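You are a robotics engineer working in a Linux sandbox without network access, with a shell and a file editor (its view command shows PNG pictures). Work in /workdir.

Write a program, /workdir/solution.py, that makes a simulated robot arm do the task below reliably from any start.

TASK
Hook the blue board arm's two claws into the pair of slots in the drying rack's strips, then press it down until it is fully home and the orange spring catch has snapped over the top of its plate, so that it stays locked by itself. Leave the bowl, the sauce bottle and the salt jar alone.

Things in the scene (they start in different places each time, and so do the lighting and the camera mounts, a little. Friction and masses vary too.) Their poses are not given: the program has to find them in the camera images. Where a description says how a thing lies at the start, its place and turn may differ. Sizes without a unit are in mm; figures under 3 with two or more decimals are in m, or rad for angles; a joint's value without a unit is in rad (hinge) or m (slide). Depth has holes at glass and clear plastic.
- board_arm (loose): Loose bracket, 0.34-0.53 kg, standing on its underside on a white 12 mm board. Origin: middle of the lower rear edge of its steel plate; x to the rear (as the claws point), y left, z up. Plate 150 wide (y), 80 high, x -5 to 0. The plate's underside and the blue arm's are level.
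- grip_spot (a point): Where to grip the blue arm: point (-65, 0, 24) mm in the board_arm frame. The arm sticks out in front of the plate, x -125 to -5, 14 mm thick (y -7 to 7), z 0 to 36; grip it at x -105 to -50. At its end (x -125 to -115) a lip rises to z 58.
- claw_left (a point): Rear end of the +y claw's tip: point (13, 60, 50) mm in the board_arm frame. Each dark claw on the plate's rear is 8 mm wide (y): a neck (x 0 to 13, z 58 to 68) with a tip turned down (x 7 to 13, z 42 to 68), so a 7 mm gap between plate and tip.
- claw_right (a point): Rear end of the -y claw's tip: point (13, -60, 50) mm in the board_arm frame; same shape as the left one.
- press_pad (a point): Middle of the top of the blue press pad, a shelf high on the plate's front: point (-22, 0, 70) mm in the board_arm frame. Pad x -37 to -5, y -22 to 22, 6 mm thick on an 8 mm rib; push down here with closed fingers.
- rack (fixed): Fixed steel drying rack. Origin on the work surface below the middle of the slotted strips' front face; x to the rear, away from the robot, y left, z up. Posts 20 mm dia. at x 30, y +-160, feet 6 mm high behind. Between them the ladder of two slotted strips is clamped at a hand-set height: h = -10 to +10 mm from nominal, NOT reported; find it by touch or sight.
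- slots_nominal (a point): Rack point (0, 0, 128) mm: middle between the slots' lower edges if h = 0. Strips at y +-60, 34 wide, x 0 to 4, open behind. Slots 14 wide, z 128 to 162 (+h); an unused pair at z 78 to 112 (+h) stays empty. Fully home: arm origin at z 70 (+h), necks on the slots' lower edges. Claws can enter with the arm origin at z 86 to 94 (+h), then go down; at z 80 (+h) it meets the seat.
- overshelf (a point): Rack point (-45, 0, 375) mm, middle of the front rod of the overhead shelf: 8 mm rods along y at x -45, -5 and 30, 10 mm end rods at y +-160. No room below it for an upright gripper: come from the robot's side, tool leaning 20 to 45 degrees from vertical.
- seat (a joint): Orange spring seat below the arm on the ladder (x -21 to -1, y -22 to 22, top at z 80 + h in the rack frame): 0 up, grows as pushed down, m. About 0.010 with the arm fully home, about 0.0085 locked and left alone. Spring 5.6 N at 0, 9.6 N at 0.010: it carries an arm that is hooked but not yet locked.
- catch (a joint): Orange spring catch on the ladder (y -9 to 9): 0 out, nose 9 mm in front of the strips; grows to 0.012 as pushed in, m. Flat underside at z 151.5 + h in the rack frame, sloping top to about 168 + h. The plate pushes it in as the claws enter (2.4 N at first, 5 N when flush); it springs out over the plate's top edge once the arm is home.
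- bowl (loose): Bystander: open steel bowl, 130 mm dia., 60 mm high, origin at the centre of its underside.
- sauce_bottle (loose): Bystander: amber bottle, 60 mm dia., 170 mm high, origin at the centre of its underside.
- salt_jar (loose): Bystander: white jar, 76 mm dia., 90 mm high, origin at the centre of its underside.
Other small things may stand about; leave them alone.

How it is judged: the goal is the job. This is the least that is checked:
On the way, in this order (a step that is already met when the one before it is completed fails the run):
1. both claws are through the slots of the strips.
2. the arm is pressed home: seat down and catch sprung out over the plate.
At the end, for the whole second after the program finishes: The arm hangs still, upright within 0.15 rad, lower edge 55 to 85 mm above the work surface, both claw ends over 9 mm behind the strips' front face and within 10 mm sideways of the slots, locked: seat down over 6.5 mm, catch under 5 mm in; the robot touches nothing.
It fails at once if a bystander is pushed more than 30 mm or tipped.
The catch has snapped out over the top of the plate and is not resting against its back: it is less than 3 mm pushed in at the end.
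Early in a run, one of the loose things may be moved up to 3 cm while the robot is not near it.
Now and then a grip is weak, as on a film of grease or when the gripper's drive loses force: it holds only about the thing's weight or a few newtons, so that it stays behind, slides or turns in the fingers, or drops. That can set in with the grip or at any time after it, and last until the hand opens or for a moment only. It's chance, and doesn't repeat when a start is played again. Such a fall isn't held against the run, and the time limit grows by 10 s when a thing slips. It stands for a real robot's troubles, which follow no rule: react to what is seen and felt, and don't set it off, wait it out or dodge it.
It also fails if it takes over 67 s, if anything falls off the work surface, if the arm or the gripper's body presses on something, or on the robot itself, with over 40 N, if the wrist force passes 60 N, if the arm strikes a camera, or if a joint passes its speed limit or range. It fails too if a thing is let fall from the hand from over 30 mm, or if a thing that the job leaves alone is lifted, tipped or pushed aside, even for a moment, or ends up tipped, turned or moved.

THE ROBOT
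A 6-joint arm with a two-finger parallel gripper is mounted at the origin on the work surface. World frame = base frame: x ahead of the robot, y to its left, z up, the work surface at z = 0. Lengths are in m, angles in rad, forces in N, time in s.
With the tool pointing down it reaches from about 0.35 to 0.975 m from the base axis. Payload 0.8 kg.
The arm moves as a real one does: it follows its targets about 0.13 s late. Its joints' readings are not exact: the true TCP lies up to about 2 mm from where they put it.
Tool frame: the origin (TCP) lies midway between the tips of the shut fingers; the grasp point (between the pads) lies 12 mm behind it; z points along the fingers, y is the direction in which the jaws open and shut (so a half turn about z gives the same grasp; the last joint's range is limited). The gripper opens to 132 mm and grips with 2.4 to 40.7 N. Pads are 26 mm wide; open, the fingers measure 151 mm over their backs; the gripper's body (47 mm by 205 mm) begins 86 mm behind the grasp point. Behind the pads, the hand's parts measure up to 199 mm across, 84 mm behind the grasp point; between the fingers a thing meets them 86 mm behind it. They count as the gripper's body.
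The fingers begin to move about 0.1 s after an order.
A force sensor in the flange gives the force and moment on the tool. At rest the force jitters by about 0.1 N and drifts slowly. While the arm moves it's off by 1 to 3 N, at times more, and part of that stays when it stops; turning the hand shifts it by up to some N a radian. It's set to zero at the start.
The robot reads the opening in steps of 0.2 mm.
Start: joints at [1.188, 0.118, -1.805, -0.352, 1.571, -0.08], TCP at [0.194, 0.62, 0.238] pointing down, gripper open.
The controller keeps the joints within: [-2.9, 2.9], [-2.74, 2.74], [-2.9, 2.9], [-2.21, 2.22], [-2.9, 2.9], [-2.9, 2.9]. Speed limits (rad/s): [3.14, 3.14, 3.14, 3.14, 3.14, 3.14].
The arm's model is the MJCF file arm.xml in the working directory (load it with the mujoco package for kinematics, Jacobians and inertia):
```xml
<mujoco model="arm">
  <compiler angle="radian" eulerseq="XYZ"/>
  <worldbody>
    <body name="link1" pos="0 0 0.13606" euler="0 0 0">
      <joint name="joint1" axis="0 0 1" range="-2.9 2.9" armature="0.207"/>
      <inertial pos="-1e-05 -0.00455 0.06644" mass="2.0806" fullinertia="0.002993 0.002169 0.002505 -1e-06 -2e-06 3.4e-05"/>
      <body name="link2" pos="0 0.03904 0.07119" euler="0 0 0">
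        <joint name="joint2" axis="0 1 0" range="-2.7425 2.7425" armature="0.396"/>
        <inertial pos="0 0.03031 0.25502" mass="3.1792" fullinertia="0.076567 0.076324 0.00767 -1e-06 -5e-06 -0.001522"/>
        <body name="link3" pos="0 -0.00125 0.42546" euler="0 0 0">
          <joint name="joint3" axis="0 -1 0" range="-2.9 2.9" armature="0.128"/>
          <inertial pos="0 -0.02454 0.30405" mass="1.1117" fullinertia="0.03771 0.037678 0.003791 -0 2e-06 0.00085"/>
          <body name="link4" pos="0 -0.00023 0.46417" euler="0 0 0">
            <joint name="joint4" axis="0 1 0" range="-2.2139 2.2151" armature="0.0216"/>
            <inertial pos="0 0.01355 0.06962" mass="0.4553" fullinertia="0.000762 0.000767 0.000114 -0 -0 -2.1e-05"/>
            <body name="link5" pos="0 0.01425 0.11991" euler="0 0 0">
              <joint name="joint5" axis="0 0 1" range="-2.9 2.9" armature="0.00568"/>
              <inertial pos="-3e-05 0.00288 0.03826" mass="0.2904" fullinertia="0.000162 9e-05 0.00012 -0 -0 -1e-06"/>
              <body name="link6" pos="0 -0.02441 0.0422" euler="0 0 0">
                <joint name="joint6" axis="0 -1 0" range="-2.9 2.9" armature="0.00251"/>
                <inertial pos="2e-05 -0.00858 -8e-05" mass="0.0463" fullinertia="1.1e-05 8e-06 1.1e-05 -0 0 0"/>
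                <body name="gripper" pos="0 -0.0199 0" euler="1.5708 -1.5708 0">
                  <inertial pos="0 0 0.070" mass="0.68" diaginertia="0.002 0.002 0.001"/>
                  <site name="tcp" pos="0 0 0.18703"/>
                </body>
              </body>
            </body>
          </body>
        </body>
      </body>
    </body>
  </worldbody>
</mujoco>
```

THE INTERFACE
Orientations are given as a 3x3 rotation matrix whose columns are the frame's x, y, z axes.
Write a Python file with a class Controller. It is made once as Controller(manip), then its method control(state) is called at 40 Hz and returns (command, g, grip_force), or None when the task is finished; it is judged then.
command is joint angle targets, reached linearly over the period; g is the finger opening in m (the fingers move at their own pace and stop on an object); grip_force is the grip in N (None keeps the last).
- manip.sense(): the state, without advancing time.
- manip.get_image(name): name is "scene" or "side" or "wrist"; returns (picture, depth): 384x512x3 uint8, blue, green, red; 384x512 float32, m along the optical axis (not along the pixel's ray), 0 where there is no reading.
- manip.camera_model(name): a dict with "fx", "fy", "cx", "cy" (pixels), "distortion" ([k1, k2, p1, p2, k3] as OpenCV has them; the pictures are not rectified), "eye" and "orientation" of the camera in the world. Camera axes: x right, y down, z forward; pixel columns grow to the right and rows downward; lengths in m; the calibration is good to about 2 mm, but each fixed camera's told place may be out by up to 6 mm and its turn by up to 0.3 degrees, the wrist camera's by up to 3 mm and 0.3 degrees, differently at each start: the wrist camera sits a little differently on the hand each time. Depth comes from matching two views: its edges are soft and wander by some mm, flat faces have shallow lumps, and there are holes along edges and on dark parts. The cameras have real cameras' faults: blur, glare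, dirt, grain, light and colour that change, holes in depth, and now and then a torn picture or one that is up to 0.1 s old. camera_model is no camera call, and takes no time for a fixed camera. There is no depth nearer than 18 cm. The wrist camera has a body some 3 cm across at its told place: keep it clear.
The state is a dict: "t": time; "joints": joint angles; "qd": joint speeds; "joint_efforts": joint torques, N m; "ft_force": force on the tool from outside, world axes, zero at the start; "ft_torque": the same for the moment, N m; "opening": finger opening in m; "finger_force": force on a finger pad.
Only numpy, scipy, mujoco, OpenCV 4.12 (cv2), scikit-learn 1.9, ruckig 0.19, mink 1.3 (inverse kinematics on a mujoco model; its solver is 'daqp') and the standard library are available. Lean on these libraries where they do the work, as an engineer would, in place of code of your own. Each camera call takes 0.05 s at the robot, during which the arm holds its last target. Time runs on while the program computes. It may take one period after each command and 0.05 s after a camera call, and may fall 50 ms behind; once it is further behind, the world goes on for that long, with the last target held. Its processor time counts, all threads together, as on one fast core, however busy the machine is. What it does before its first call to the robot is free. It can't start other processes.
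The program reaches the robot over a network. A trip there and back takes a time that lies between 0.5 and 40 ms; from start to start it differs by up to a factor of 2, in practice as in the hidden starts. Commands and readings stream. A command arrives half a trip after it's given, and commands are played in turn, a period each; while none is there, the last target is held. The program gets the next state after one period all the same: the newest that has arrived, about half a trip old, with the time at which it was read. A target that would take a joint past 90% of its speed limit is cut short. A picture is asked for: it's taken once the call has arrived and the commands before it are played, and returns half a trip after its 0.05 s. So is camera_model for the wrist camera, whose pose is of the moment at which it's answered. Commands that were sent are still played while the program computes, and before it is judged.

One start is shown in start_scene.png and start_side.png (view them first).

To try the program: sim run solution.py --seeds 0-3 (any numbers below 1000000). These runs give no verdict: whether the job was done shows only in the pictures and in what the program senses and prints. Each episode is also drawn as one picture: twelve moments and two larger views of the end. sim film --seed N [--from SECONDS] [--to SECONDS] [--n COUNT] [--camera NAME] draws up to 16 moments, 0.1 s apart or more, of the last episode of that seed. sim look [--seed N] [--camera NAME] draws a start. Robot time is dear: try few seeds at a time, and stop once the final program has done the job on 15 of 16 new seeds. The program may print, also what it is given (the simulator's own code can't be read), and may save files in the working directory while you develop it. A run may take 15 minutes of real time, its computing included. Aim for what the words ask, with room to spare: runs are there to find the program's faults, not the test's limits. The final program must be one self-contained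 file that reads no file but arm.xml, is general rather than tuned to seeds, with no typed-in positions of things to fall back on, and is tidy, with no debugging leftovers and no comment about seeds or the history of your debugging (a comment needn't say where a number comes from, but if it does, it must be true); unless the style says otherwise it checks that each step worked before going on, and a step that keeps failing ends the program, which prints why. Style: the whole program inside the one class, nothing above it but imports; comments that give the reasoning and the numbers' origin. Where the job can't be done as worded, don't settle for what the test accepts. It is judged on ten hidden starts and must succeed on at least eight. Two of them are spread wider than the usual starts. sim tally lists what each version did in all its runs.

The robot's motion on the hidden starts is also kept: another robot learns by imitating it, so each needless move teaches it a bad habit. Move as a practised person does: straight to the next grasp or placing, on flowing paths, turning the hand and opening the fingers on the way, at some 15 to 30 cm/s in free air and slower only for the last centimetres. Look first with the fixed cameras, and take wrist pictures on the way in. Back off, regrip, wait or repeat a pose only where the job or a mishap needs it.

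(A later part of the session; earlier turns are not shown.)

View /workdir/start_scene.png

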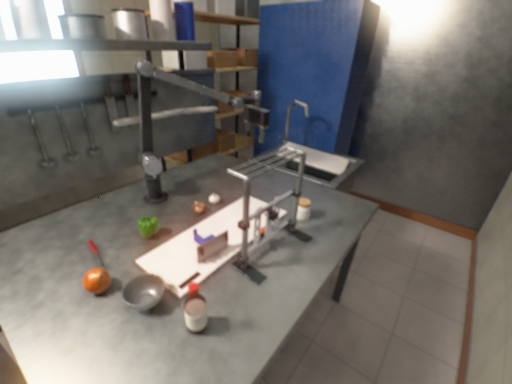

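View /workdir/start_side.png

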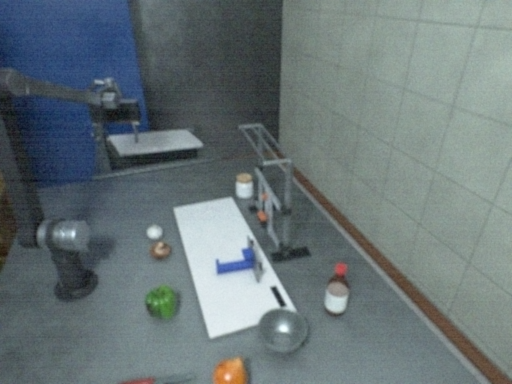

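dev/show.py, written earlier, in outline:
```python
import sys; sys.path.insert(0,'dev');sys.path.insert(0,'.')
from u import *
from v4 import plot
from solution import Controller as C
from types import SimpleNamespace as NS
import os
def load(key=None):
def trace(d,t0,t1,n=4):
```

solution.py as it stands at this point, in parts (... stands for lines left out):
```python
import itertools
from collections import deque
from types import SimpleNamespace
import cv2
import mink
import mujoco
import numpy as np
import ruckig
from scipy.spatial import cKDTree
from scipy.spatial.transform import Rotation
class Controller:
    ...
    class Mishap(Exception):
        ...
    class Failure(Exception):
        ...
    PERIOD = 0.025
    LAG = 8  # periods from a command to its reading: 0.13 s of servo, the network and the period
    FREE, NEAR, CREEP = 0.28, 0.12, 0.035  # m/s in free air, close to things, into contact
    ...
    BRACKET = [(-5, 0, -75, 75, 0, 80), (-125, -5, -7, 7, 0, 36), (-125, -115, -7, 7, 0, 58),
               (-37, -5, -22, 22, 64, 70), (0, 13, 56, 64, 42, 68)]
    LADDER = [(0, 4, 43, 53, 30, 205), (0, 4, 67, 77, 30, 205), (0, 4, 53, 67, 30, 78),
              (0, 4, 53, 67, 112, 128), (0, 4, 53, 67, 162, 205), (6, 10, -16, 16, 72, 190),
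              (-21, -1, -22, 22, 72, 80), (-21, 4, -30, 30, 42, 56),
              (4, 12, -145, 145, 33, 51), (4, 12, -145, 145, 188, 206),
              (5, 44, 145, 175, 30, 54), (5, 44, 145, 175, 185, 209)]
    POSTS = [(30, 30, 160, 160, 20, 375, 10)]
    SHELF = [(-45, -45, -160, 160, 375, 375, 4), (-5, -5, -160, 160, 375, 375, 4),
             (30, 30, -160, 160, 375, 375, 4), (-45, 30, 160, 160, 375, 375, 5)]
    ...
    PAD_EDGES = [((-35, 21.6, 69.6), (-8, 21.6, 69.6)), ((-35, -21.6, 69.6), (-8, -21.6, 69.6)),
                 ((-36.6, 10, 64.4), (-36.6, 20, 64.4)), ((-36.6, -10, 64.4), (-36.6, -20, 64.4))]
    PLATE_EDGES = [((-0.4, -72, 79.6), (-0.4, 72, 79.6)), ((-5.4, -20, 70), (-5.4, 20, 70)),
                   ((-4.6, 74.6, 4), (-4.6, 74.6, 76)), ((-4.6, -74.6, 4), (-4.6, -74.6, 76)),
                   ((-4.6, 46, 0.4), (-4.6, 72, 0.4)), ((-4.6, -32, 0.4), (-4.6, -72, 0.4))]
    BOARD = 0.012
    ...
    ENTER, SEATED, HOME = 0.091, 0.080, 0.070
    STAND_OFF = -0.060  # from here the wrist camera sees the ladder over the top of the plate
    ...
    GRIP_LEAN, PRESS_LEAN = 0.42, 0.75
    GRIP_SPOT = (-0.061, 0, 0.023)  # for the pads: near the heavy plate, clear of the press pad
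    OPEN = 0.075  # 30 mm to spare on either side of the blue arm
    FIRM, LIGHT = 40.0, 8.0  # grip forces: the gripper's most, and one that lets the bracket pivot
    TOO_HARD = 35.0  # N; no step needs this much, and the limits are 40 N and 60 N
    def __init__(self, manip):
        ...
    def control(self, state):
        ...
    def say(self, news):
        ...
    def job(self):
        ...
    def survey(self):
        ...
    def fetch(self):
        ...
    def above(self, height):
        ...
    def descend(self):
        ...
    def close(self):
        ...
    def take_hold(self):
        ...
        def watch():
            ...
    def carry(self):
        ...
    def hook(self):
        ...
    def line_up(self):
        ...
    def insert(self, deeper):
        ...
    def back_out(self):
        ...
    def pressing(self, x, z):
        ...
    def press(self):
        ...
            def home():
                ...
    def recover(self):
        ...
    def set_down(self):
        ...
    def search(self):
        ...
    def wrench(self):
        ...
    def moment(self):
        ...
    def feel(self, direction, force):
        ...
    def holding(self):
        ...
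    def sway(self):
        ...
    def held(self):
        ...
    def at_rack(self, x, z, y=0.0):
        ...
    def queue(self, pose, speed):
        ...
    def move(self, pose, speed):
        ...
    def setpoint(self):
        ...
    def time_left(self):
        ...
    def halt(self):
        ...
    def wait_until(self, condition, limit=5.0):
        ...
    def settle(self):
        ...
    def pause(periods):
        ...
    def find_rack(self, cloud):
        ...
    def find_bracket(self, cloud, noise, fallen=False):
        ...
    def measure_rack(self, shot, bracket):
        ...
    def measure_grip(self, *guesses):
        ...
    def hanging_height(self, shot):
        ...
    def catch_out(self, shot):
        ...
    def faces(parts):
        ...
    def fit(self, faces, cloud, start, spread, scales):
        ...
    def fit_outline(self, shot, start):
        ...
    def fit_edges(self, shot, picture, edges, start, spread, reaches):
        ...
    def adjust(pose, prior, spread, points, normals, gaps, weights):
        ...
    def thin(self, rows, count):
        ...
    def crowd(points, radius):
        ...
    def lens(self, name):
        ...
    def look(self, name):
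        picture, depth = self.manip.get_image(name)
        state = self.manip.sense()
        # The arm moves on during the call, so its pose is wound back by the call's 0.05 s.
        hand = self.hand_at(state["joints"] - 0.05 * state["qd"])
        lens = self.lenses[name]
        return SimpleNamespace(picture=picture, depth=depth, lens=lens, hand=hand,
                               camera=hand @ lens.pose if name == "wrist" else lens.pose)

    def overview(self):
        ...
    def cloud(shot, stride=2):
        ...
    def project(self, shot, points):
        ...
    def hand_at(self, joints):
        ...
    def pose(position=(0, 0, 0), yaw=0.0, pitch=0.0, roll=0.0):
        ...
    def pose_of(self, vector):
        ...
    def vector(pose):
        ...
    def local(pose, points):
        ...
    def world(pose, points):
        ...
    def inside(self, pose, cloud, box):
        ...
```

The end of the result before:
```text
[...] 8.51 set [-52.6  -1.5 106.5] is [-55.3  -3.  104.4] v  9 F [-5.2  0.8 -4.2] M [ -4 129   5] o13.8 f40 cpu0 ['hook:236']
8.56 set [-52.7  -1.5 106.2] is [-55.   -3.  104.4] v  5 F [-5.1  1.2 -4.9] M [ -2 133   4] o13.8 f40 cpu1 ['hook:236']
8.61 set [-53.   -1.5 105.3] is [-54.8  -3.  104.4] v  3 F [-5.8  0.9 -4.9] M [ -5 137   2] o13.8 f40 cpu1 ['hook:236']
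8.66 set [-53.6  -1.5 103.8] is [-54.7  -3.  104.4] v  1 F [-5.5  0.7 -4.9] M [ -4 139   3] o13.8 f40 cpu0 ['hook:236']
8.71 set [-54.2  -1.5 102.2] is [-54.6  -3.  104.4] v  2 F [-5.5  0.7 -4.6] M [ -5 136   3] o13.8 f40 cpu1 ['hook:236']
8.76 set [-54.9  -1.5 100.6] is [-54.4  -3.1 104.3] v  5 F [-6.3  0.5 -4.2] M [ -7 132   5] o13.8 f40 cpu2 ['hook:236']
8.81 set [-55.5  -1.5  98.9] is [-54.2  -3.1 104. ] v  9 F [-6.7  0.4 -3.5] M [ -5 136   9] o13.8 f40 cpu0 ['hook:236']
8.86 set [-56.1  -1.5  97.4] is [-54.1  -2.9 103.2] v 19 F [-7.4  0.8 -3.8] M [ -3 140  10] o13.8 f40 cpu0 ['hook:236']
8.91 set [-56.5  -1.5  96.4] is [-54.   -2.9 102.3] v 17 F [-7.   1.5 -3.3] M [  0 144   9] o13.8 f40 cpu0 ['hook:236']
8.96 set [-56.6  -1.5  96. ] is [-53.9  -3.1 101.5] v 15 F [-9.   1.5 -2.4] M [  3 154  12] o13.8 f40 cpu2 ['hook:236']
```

```bash
cd /workdir && sim film --seed 115 --from 6.4 --to 9.4 --n 16 --camera wrist && python - <<'EOF'
import cv2,numpy as np,glob
a=cv2.imread('pics/part_3_115.png');b=cv2.imread(sorted(glob.glob('pics/part_*_115.png'))[-1])
def fr(im,i): return im[i//4*225:i//4*225+225,i%4*300:i%4*300+300]
rows=[]
for i in range(1,11):
    rows.append(cv2.resize(np.hstack([fr(a,i)[:120,30:270],fr(b,i)[:120,30:270]]),None,fx=1.7,fy=1.7,interpolation=cv2.INTER_CUBIC))
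cv2.imwrite('pics/a.png',np.hstack([np.vstack(rows[:5]),np.vstack(rows[5:])]))
EOF
```

View /workdir/pics/a.png

```text
picture: /workdir/pics/part_4_115.png
```

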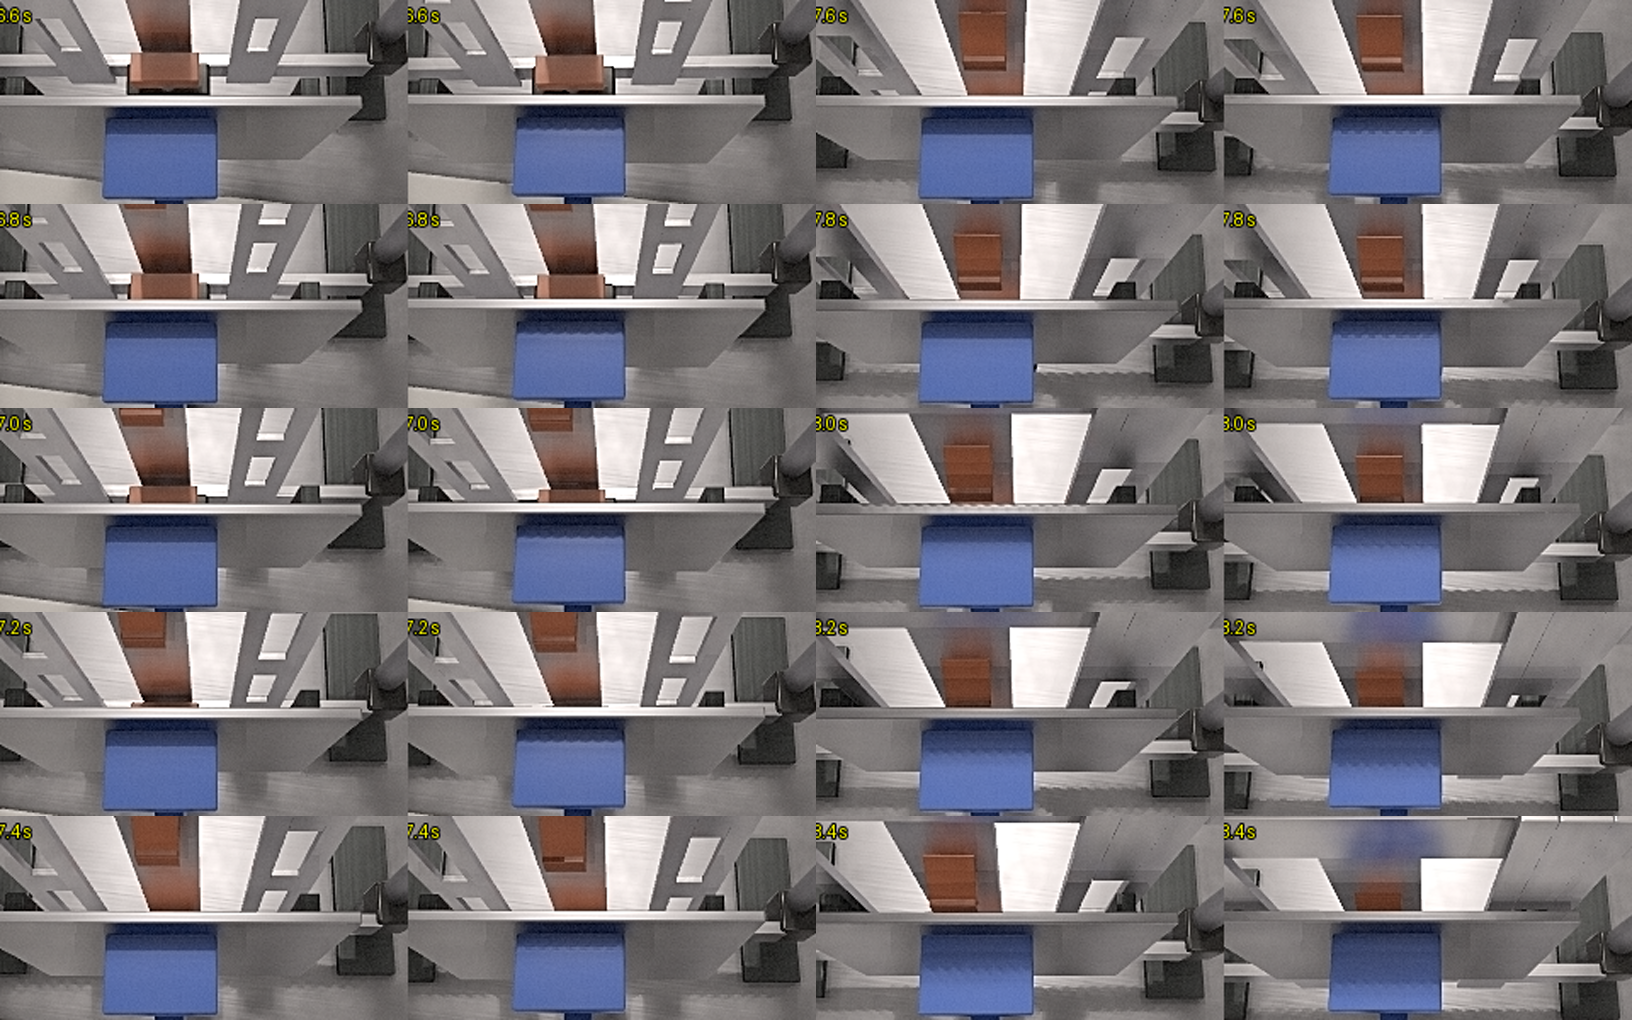

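```bash
cd /workdir && cat > dev/pt.py <<'EOF'
import sys; sys.path.insert(0,'dev')
from show import *
class M: pass
c=C(M())
for f in sorted(glob.glob('data/r_*'))+['data/old_274117.pkl','data/steer_274117.pkl']:
    d=pickle.load(open(f,'rb'));L=d['log']
    ins=[i for i,l in enumerate(L) if any('insert' in p for p in l['ph'])]
    if not ins: continue
    i0=ins[0];R=L[i0]['rack'];RF=L[-1]['rack']
    racks=[w[1] for t,w in d['notes'] if w[0]=='rack']
    s=[s for s in d['shots'] if s['t']<L[i0]['t']][-1]
    t=np.array([l['t'] for l in L]);y=np.array([C.local(R,l['hand'][:3])[1] for l in L])*1000
    ys=C.local(R,s['hand'][:3,3])[1]*1000;ye=C.local(R,c.hand_at(s['st']['joints'])[:3,3])[1]*1000
    e=C.local(R,racks[-1][:3])*1000
    print(f[5:16],'final-lineup',e,' hand y minus assumed at -.1,-.05,0,end,+.3:',np.r_[np.interp(s['t']+np.array([-.1,-.05,0]),t,y),ye,np.interp(s['t']+.3,t,y)]-ys,'call %.3f'%(s['st']['t']-s['t']))
EOF
python dev/pt.py
```

```text
r_251582.pk final-lineup [0.9 1.3 2.1]  hand y minus assumed at -.1,-.05,0,end,+.3: [3.3 2.9 1.9 0.8 1.1] call 0.092
r_252069.pk final-lineup [-0.1  0.2 -0.3]  hand y minus assumed at -.1,-.05,0,end,+.3: [-0.4  0.  -0.2  0.   0.2] call 0.083
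r_254857.pk final-lineup [-0.7 -0.3  0. ]  hand y minus assumed at -.1,-.05,0,end,+.3: [-1.  -1.8 -1.5  0.9  1.8] call 0.083
r_258251.pk final-lineup [-0.6  0.1  0.6]  hand y minus assumed at -.1,-.05,0,end,+.3: [ 0.3  0.4  0.2 -0.   0. ] call 0.092
r_260219.pk final-lineup [ 0.  -0.4 -0.3]  hand y minus assumed at -.1,-.05,0,end,+.3: [-0.5 -1.3 -1.2  0.4  0.5] call 0.100
r_260737.pk final-lineup [-0.4  2.1 -0.6]  hand y minus assumed at -.1,-.05,0,end,+.3: [ 1.5  2.6  2.1 -0.7 -3.6] call 0.092
r_261539.pk final-lineup [ 0.1 -1.   0.4]  hand y minus assumed at -.1,-.05,0,end,+.3: [-0.6 -1.2 -0.2  0.  -0.5] call 0.083
r_266743.pk final-lineup [-0.6  0.3 -0.1]  hand y minus assumed at -.1,-.05,0,end,+.3: [ 2.1  1.5  1.  -0.3 -0.7] call 0.092
r_267767.pk final-lineup [ 0.1 -0.4  1.3]  hand y minus assumed at -.1,-.05,0,end,+.3: [-1.6 -0.3 -0.9 -0.4 -2.6] call 0.083
r_269448.pk final-lineup [ 0.8 -1.3  1.8]  hand y minus assumed at -.1,-.05,0,end,+.3: [-3.1 -3.8 -2.8 -0.1 -1.7] call 0.083
r_274117.pk final-lineup [-0.8  1.6  1.1]  hand y minus assumed at -.1,-.05,0,end,+.3: [-1.   0.3  0.5  0.3 -1.3] call 0.083
r_275220.pk final-lineup [ 0.1  0.4 -0.3]  hand y minus assumed at -.1,-.05,0,end,+.3: [-1.3 -0.6 -0.4  0.  -0.5] call 0.083
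r_275494.pk final-lineup [ 0.3 -0.3 -1. ]  hand y minus assumed at -.1,-.05,0,end,+.3: [-1.1 -0.2 -0.3 -0.1 -1.2] call 0.083
r_276581.pk final-lineup [-0.8 -0.1  0.1]  hand y minus assumed at -.1,-.05,0,end,+.3: [-1.  -0.3 -0.2 -0.4 -1.9] call 0.075
r_278401.pk final-lineup [-0.5  0.4  2.1]  hand y minus assumed at -.1,-.05,0,end,+.3: [ 0.2 -0.8 -0.9  0.5  2. ] call 0.083
r_278827.pk final-lineup [-0.8  0.   0.3]  hand y minus assumed at -.1,-.05,0,end,+.3: [-2.2 -1.1 -0.4  0.5  0.5] call 0.083
r_282045.pk final-lineup [-0.9  0.3 -0.4]  hand y minus assumed at -.1,-.05,0,end,+.3: [-0.2  0.2  0.4 -0.3 -0.5] call 0.100
r_286358.pk final-lineup [-1.3 -5.6 -0.3]  hand y minus assumed at -.1,-.05,0,end,+.3: [ 1.3  0.5  0.1 -0.1  1. ] call 0.100
old_274117. final-lineup [-0.8  0.2  0.4]  hand y minus assumed at -.1,-.05,0,end,+.3: [-0.3 -0.9  0.3 -0.1 -1. ] call 0.083
steer_27411 final-lineup [-0.9 -0.8  0.8]  hand y minus assumed at -.1,-.05,0,end,+.3: [-1.1 -2.4 -0.9 -0.5 -1.7] call 0.083
```

```bash
cd /workdir && cat >> dev/pt.py <<'EOF'
    if '286358' not in f:   # that run had an offset injected on purpose
        y0=np.interp(s['t'],t,y);globals().setdefault('E',[]).append((e[1],e[1]-(ye+(y0-ye)*.05/(s['st']['t']-s['t'])-ys)))
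E=np.array(E);print('sideways rack error, rms / max: before %.2f / %.2f, after %.2f / %.2f'%(np.sqrt((E[:,0]**2).mean()),abs(E[:,0]).max(),np.sqrt((E[:,1]**2).mean()),abs(E[:,1]).max()))
EOF
python dev/pt.py | tail -1; cp solution.py dev/solution_v2.py; python - <<'EOF'
s = open('solution.py').read()
a='''        picture, depth = self.manip.get_image(name)
        state = self.manip.sense()
        # The arm moves on during the call, so its pose is wound back by the call's 0.05 s.
        hand = self.hand_at(state["joints"] - 0.05 * state["qd"])
'''
b='''        before = self.manip.sense()
        picture, depth = self.manip.get_image(name)
        after = self.manip.sense()
        # The arm moves on during the call, so its pose is wound back by the call's 0.05 s. That is
        # done between two readings of the angles, as the speeds jitter too much for it.
        back = 0.05 / max(after["t"] - before["t"], 0.05)
        hand = self.hand_at(after["joints"] + back * (before["joints"] - after["joints"]))
'''
assert s.count(a)==1
open('solution.py','w').write(s.replace(a,b))
EOF
awk 'length>100{print FILENAME":"NR": "length}' solution.py; md5sum solution.py; sim run solution.py --seeds 116-119 2>&1 | grep -v "printed:"
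```

```text
sideways rack error, rms / max: before 0.83 / 2.14, after 0.53 / 1.33
314cc914689888313df6f3585e440a32  solution.py
seed 116: ran (15.21 s, 0.12 s of it while the program computed)
  peaks (forces smoothed over 0.04 s; joint_speed as a share of its limit): {'wrist_N': 15.29, 'joint_speed': 0.23}
    13.9 s: hooked and locked.
seed 117: ran (15.06 s, 0.19 s of it while the program computed)
  peaks (forces smoothed over 0.04 s; joint_speed as a share of its limit): {'wrist_N': 16.19, 'joint_speed': 0.23}
    13.7 s: hooked and locked.
seed 118: ran (15.48 s, 0.15 s of it while the program computed)
  peaks (forces smoothed over 0.04 s; joint_speed as a share of its limit): {'wrist_N': 14.64, 'joint_speed': 0.35}
    14.2 s: hooked and locked.
seed 119: ran (15.13 s, 0.19 s of it while the program computed)
  peaks (forces smoothed over 0.04 s; joint_speed as a share of its limit): {'wrist_N': 14.86, 'joint_speed': 0.32}
    13.8 s: hooked and locked.
seed 116 drawn, picture: /workdir/pics/film_54_116.png
seed 117 drawn, picture: /workdir/pics/film_54_117.png
seed 118 drawn, picture: /workdir/pics/film_54_118.png
seed 119 drawn, picture: /workdir/pics/film_54_119.png
4 run
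```

```bash
cd /workdir && sim run solution.py --seeds 120-123 2>&1 | grep -v "printed:"
```

```text
seed 120: ran (14.92 s, 0.18 s of it while the program computed)
  peaks (forces smoothed over 0.04 s; joint_speed as a share of its limit): {'wrist_N': 15.16, 'joint_speed': 0.26}
    13.6 s: hooked and locked.
seed 121: ran (16.42 s, 0.18 s of it while the program computed)
  peaks (forces smoothed over 0.04 s; joint_speed as a share of its limit): {'wrist_N': 11.87, 'joint_speed': 0.27}
    15.1 s: hooked and locked.
seed 122: ran (14.92 s, 0.18 s of it while the program computed)
  peaks (forces smoothed over 0.04 s; joint_speed as a share of its limit): {'wrist_N': 15.03, 'joint_speed': 0.2}
    13.6 s: hooked and locked.
seed 123: ran (15.34 s, 0.18 s of it while the program computed)
  peaks (forces smoothed over 0.04 s; joint_speed as a share of its limit): {'wrist_N': 12.86, 'joint_speed': 0.35}
    14.0 s: hooked and locked.
seed 120 drawn, picture: /workdir/pics/film_58_120.png
seed 121 drawn, picture: /workdir/pics/film_58_121.png
seed 122 drawn, picture: /workdir/pics/film_58_122.png
seed 123 drawn, picture: /workdir/pics/film_58_123.png
4 run
```

```bash
cd /workdir && sim run solution.py --seeds 124-127 2>&1 | grep -v "printed:"
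```

```text
seed 124: ran (14.99 s, 0.2 s of it while the program computed)
  peaks (forces smoothed over 0.04 s; joint_speed as a share of its limit): {'wrist_N': 15.99, 'joint_speed': 0.19}
    13.7 s: hooked and locked.
seed 125: ran (15.76 s, 0.17 s of it while the program computed)
  peaks (forces smoothed over 0.04 s; joint_speed as a share of its limit): {'wrist_N': 13.75, 'joint_speed': 0.56}
    14.4 s: hooked and locked.
seed 126: ran (15.51 s, 0.16 s of it while the program computed)
  peaks (forces smoothed over 0.04 s; joint_speed as a share of its limit): {'wrist_N': 15.3, 'joint_speed': 0.24}
    14.2 s: hooked and locked.
seed 127: ran (15.93 s, 0.12 s of it while the program computed)
  peaks (forces smoothed over 0.04 s; joint_speed as a share of its limit): {'wrist_N': 15.18, 'joint_speed': 0.31}
    14.6 s: hooked and locked.
seed 124 drawn, picture: /workdir/pics/film_62_124.png
seed 125 drawn, picture: /workdir/pics/film_62_125.png
seed 126 drawn, picture: /workdir/pics/film_62_126.png
seed 127 drawn, picture: /workdir/pics/film_62_127.png
4 run
```

```bash
cd /workdir && sim run solution.py --seeds 128-131 2>&1 | grep -v "printed:"; python - <<'EOF'
import cv2,numpy as np,glob
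for name,seeds in (('a',range(116,124)),('b',range(124,132))):
    t=[]
    for s in seeds:
        im=cv2.imread(sorted(glob.glob('pics/film_*_%d.png'%s))[-1])[675:]
        im=cv2.resize(im,None,fx=.7,fy=.7,interpolation=cv2.INTER_AREA);cv2.putText(im,str(s),(5,305),0,.8,(0,0,255),2);t.append(im)
    cv2.imwrite('pics/%s.png'%name,np.vstack([np.hstack(t[i:i+2]) for i in range(0,8,2)]))
EOF
```

View /workdir/pics/a.png

View /workdir/pics/b.png

```text
seed 128: ran (14.49 s, 0.11 s of it while the program computed)
  peaks (forces smoothed over 0.04 s; joint_speed as a share of its limit): {'wrist_N': 12.98, 'joint_speed': 0.23}
    13.2 s: hooked and locked.
seed 129: ran (15.68 s, 0.12 s of it while the program computed)
  peaks (forces smoothed over 0.04 s; joint_speed as a share of its limit): {'wrist_N': 15.47, 'joint_speed': 0.34}
    14.3 s: hooked and locked.
seed 130: ran (17.67 s, 0.2 s of it while the program computed)
  peaks (forces smoothed over 0.04 s; joint_speed as a share of its limit): {'wrist_N': 16.44, 'joint_speed': 0.26}
    6.5 s: the fingers have lost their grip.
    16.3 s: hooked and locked.
seed 131: ran (14.59 s, 0.14 s of it while the program computed)
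  peaks (forces smoothed over 0.04 s; joint_speed as a share of its limit): {'wrist_N': 13.76, 'joint_speed': 0.22}
    13.3 s: hooked and locked.
seed 128 drawn, picture: /workdir/pics/film_66_128.png
seed 129 drawn, picture: /workdir/pics/film_66_129.png
seed 130 drawn, picture: /workdir/pics/film_66_130.png
seed 131 drawn, picture: /workdir/pics/film_66_131.png
4 run
```

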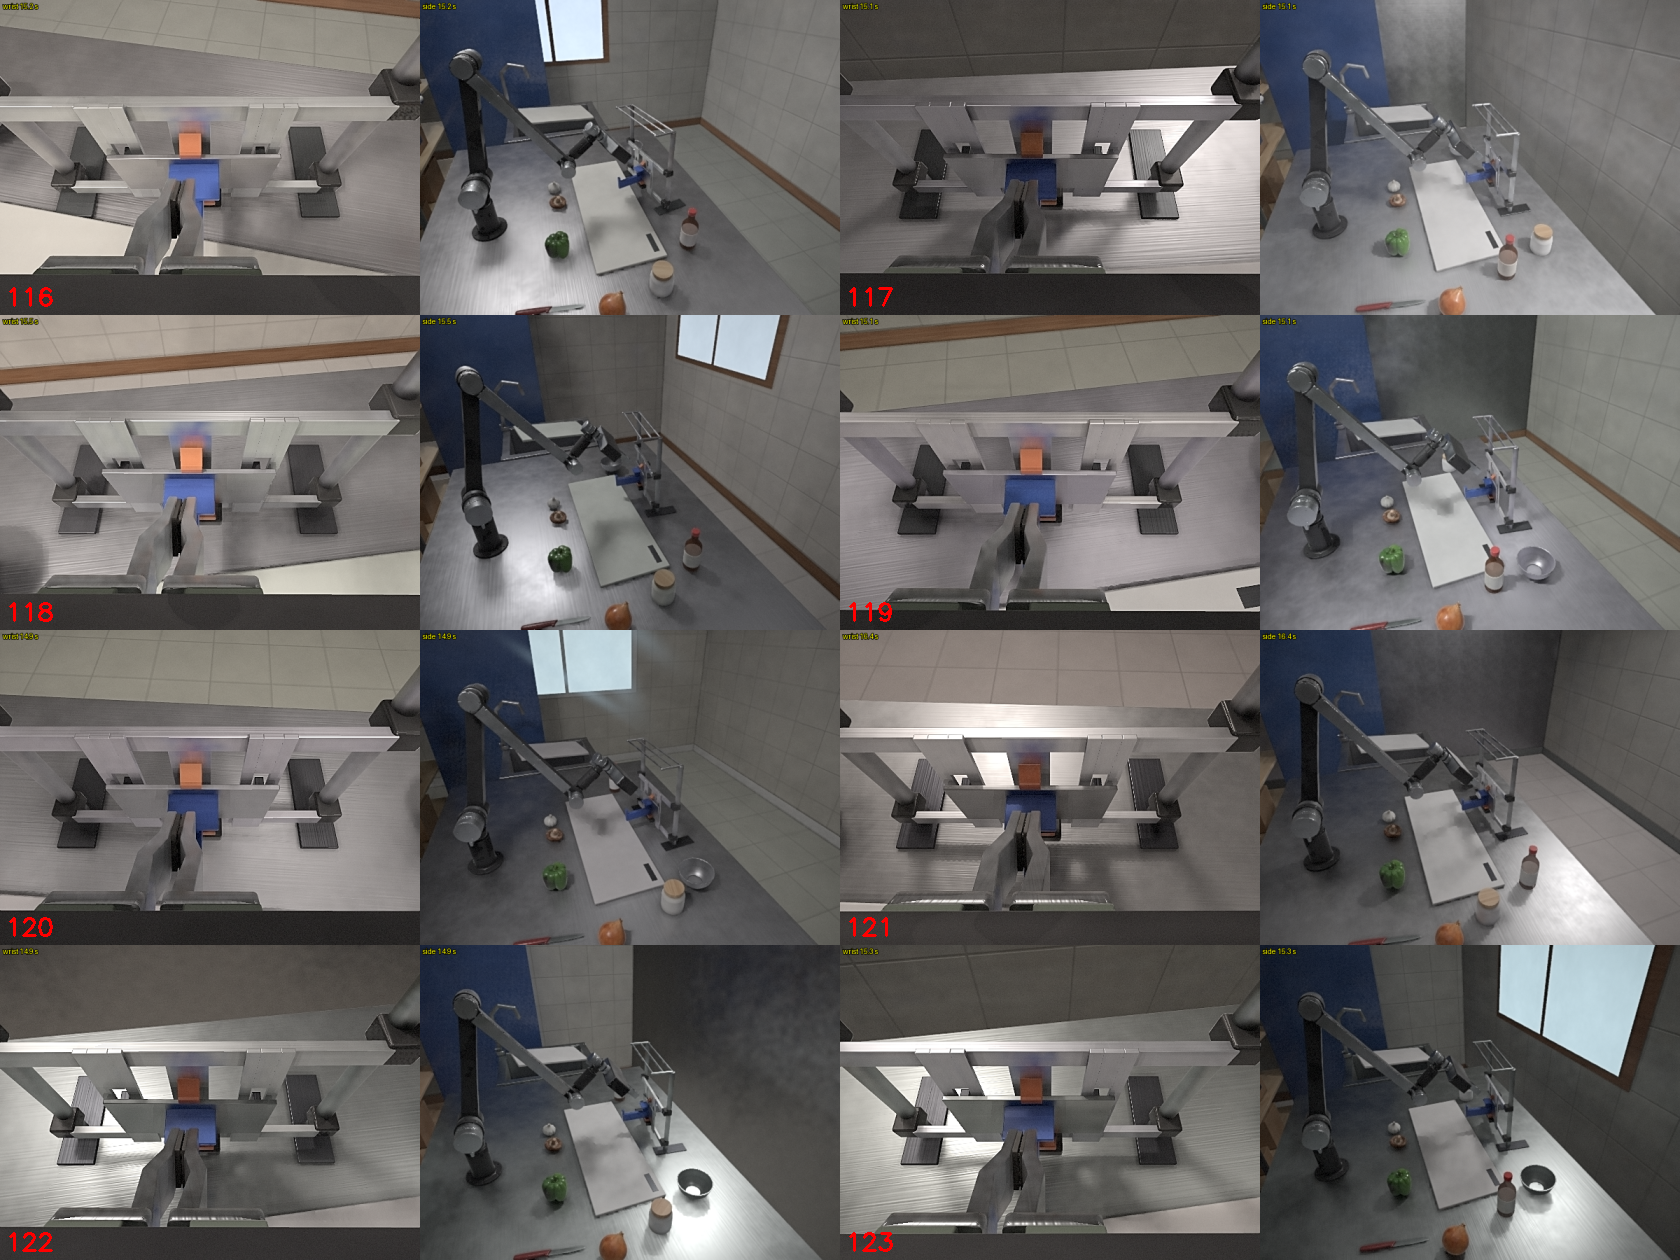

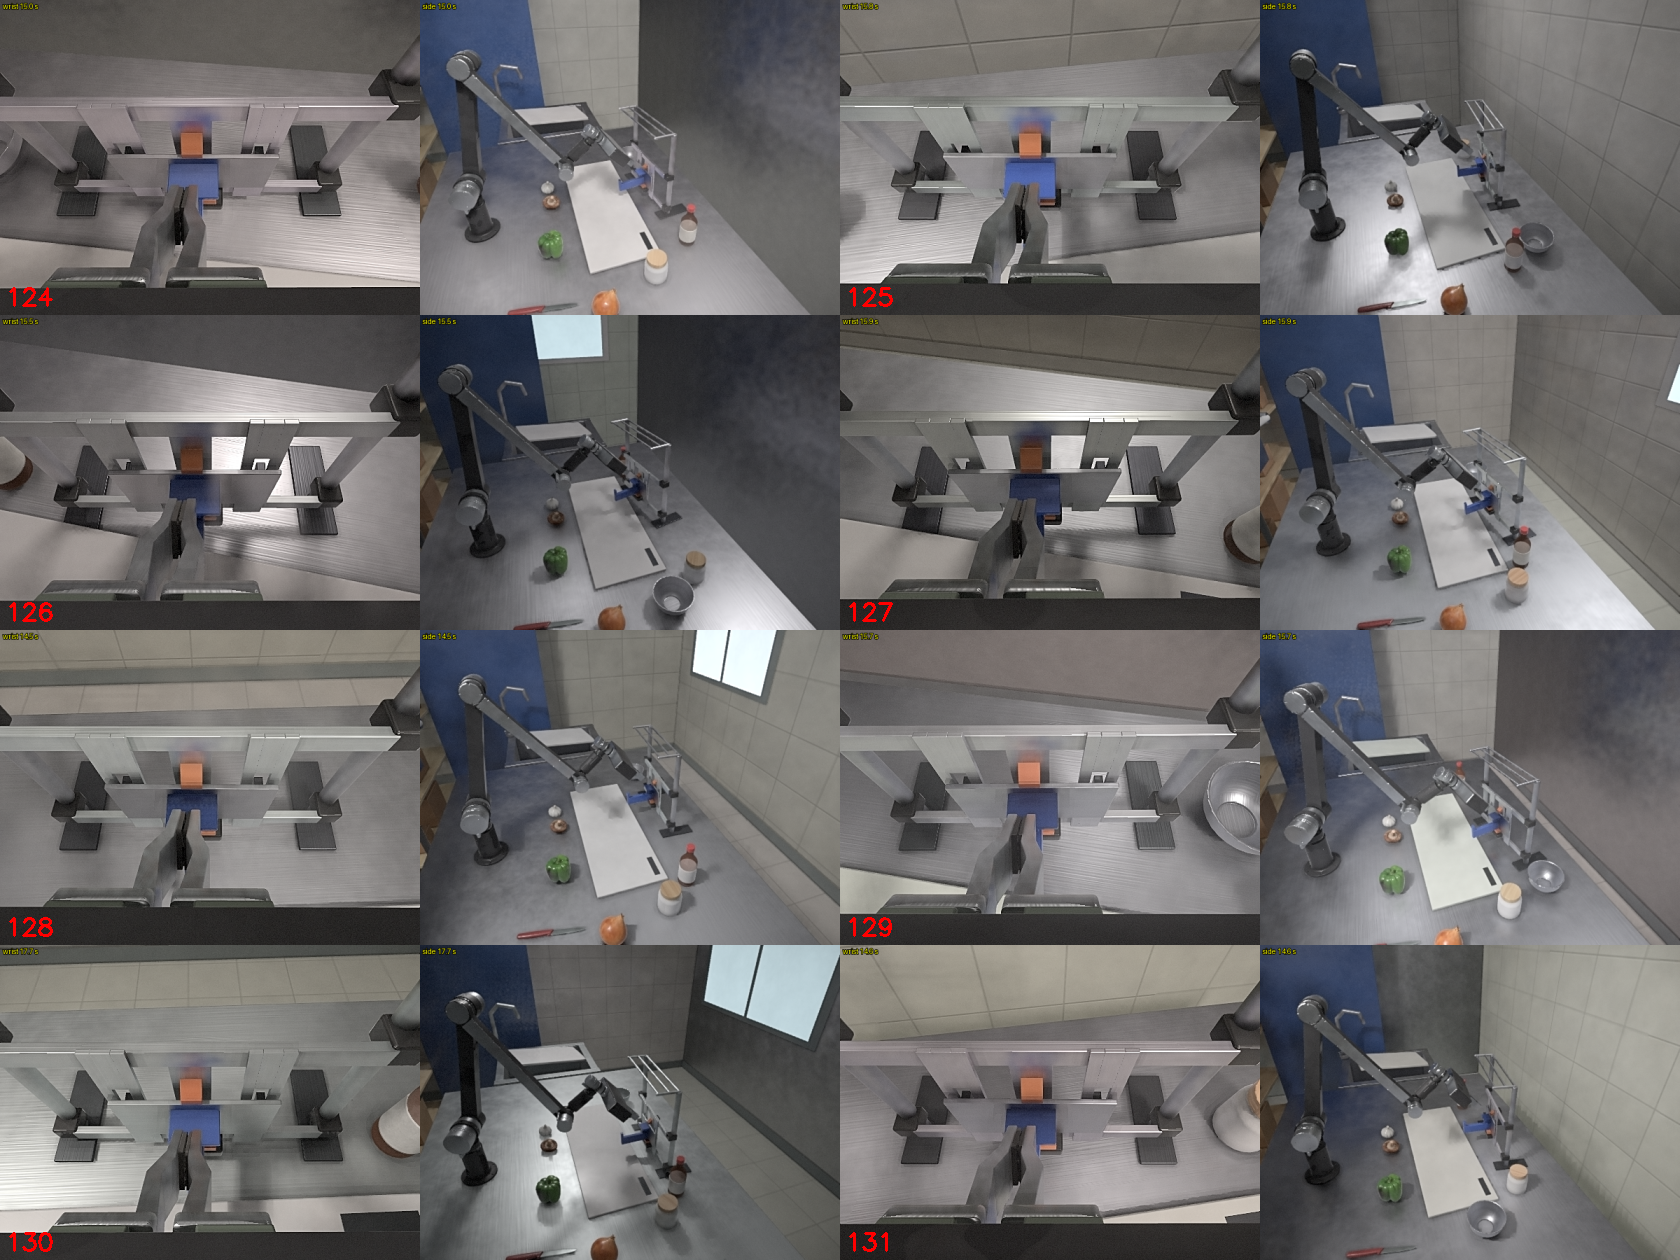

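```bash
cd /workdir && sim film --seed 130 --from 5.8 --to 9.4 --n 12 --camera side; sim tally | cut -c1-220 | tail -50; md5sum solution.py; grep -n -i "seed\|debug\|note(" solution.py; sed -n 1,14p solution.py
```

```text
picture: /workdir/pics/part_5_130.png
versions 1-5: 14 runs
version 6, dev/run.py: 6 runs, on seeds 10-15; peak wrist force 18 N, highest fall 0 mm, largest shift of a thing to be left alone 0 mm
version 7, dev/run.py: 3 runs, on seeds 16-18; peak wrist force 22 N, highest fall 26 mm, largest shift of a thing to be left alone 0 mm
version 8, dev/run.py: 3 runs, on seeds 17,19-20; peak wrist force 15 N, highest fall 40 mm, largest shift of a thing to be left alone 0 mm
version 9, dev/run.py: 3 runs, on seeds 19,21-22; peak wrist force 22 N, highest fall 22 mm, largest shift of a thing to be left alone 0 mm
version 10, dev/run.py: 1 runs, on seeds 23; peak wrist force 22 N, highest fall 0 mm, largest shift of a thing to be left alone 0 mm
version 11, solution.py: 12 runs, on seeds 100-111; peak wrist force 22 N, highest fall 1 mm, largest shift of a thing to be left alone 0 mm
version 12, dev/run.py: 1 runs, on seeds 109; peak wrist force 21 N, highest fall 0 mm, largest shift of a thing to be left alone 0 mm
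version 13, dev/run.py: 1 runs, on seeds 109; peak wrist force 22 N, highest fall 0 mm, largest shift of a thing to be left alone 0 mm
version 14, dev/run.py: 1 runs, on seeds 109; peak wrist force 16 N, highest fall 0 mm, largest shift of a thing to be left alone 0 mm
version 15, solution.py: 4 runs, on seeds 112-115; peak wrist force 18 N, highest fall 0 mm, largest shift of a thing to be left alone 0 mm
version 16, dev/run.py: 1 runs, on seeds 115; peak wrist force 16 N, highest fall 0 mm, largest shift of a thing to be left alone 0 mm
version 17, solution.py as it stands: 16 runs, on seeds 116-131; peak wrist force 16 N, highest fall 1 mm, largest shift of a thing to be left alone 0 mm
314cc914689888313df6f3585e440a32  solution.py
import itertools
from collections import deque
from types import SimpleNamespace

import cv2
import mink
import mujoco
import numpy as np
import ruckig
from scipy.spatial import cKDTree
from scipy.spatial.transform import Rotation


class Controller:
```

View /workdir/pics/part_5_130.png

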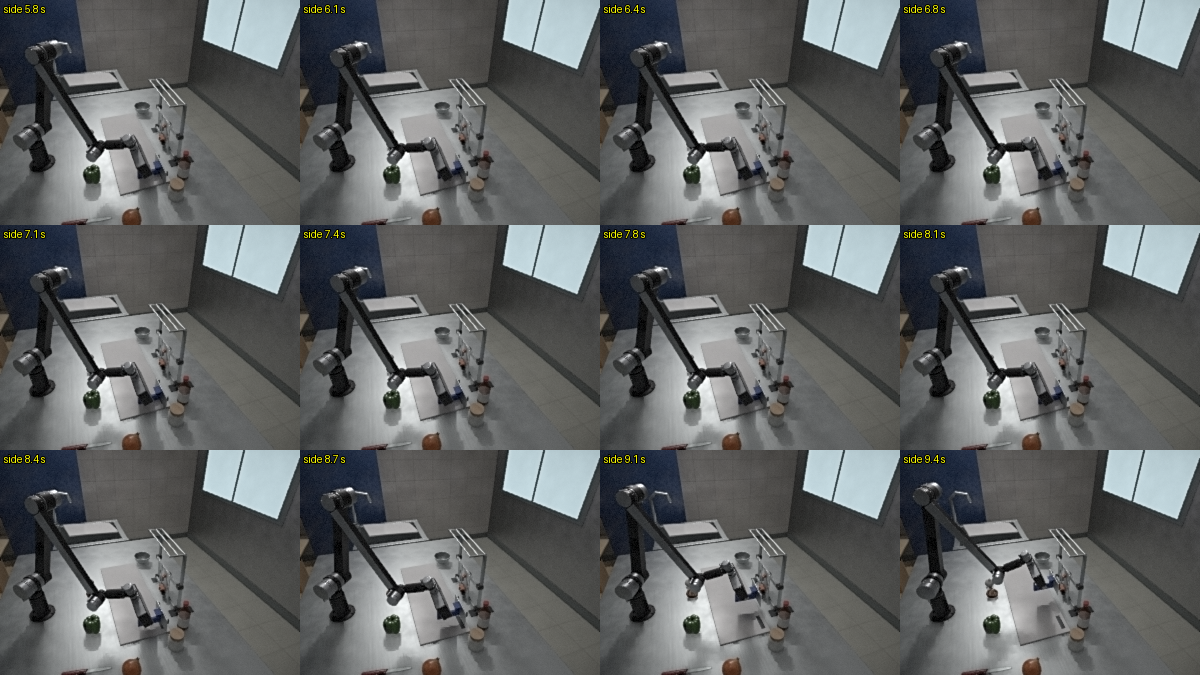

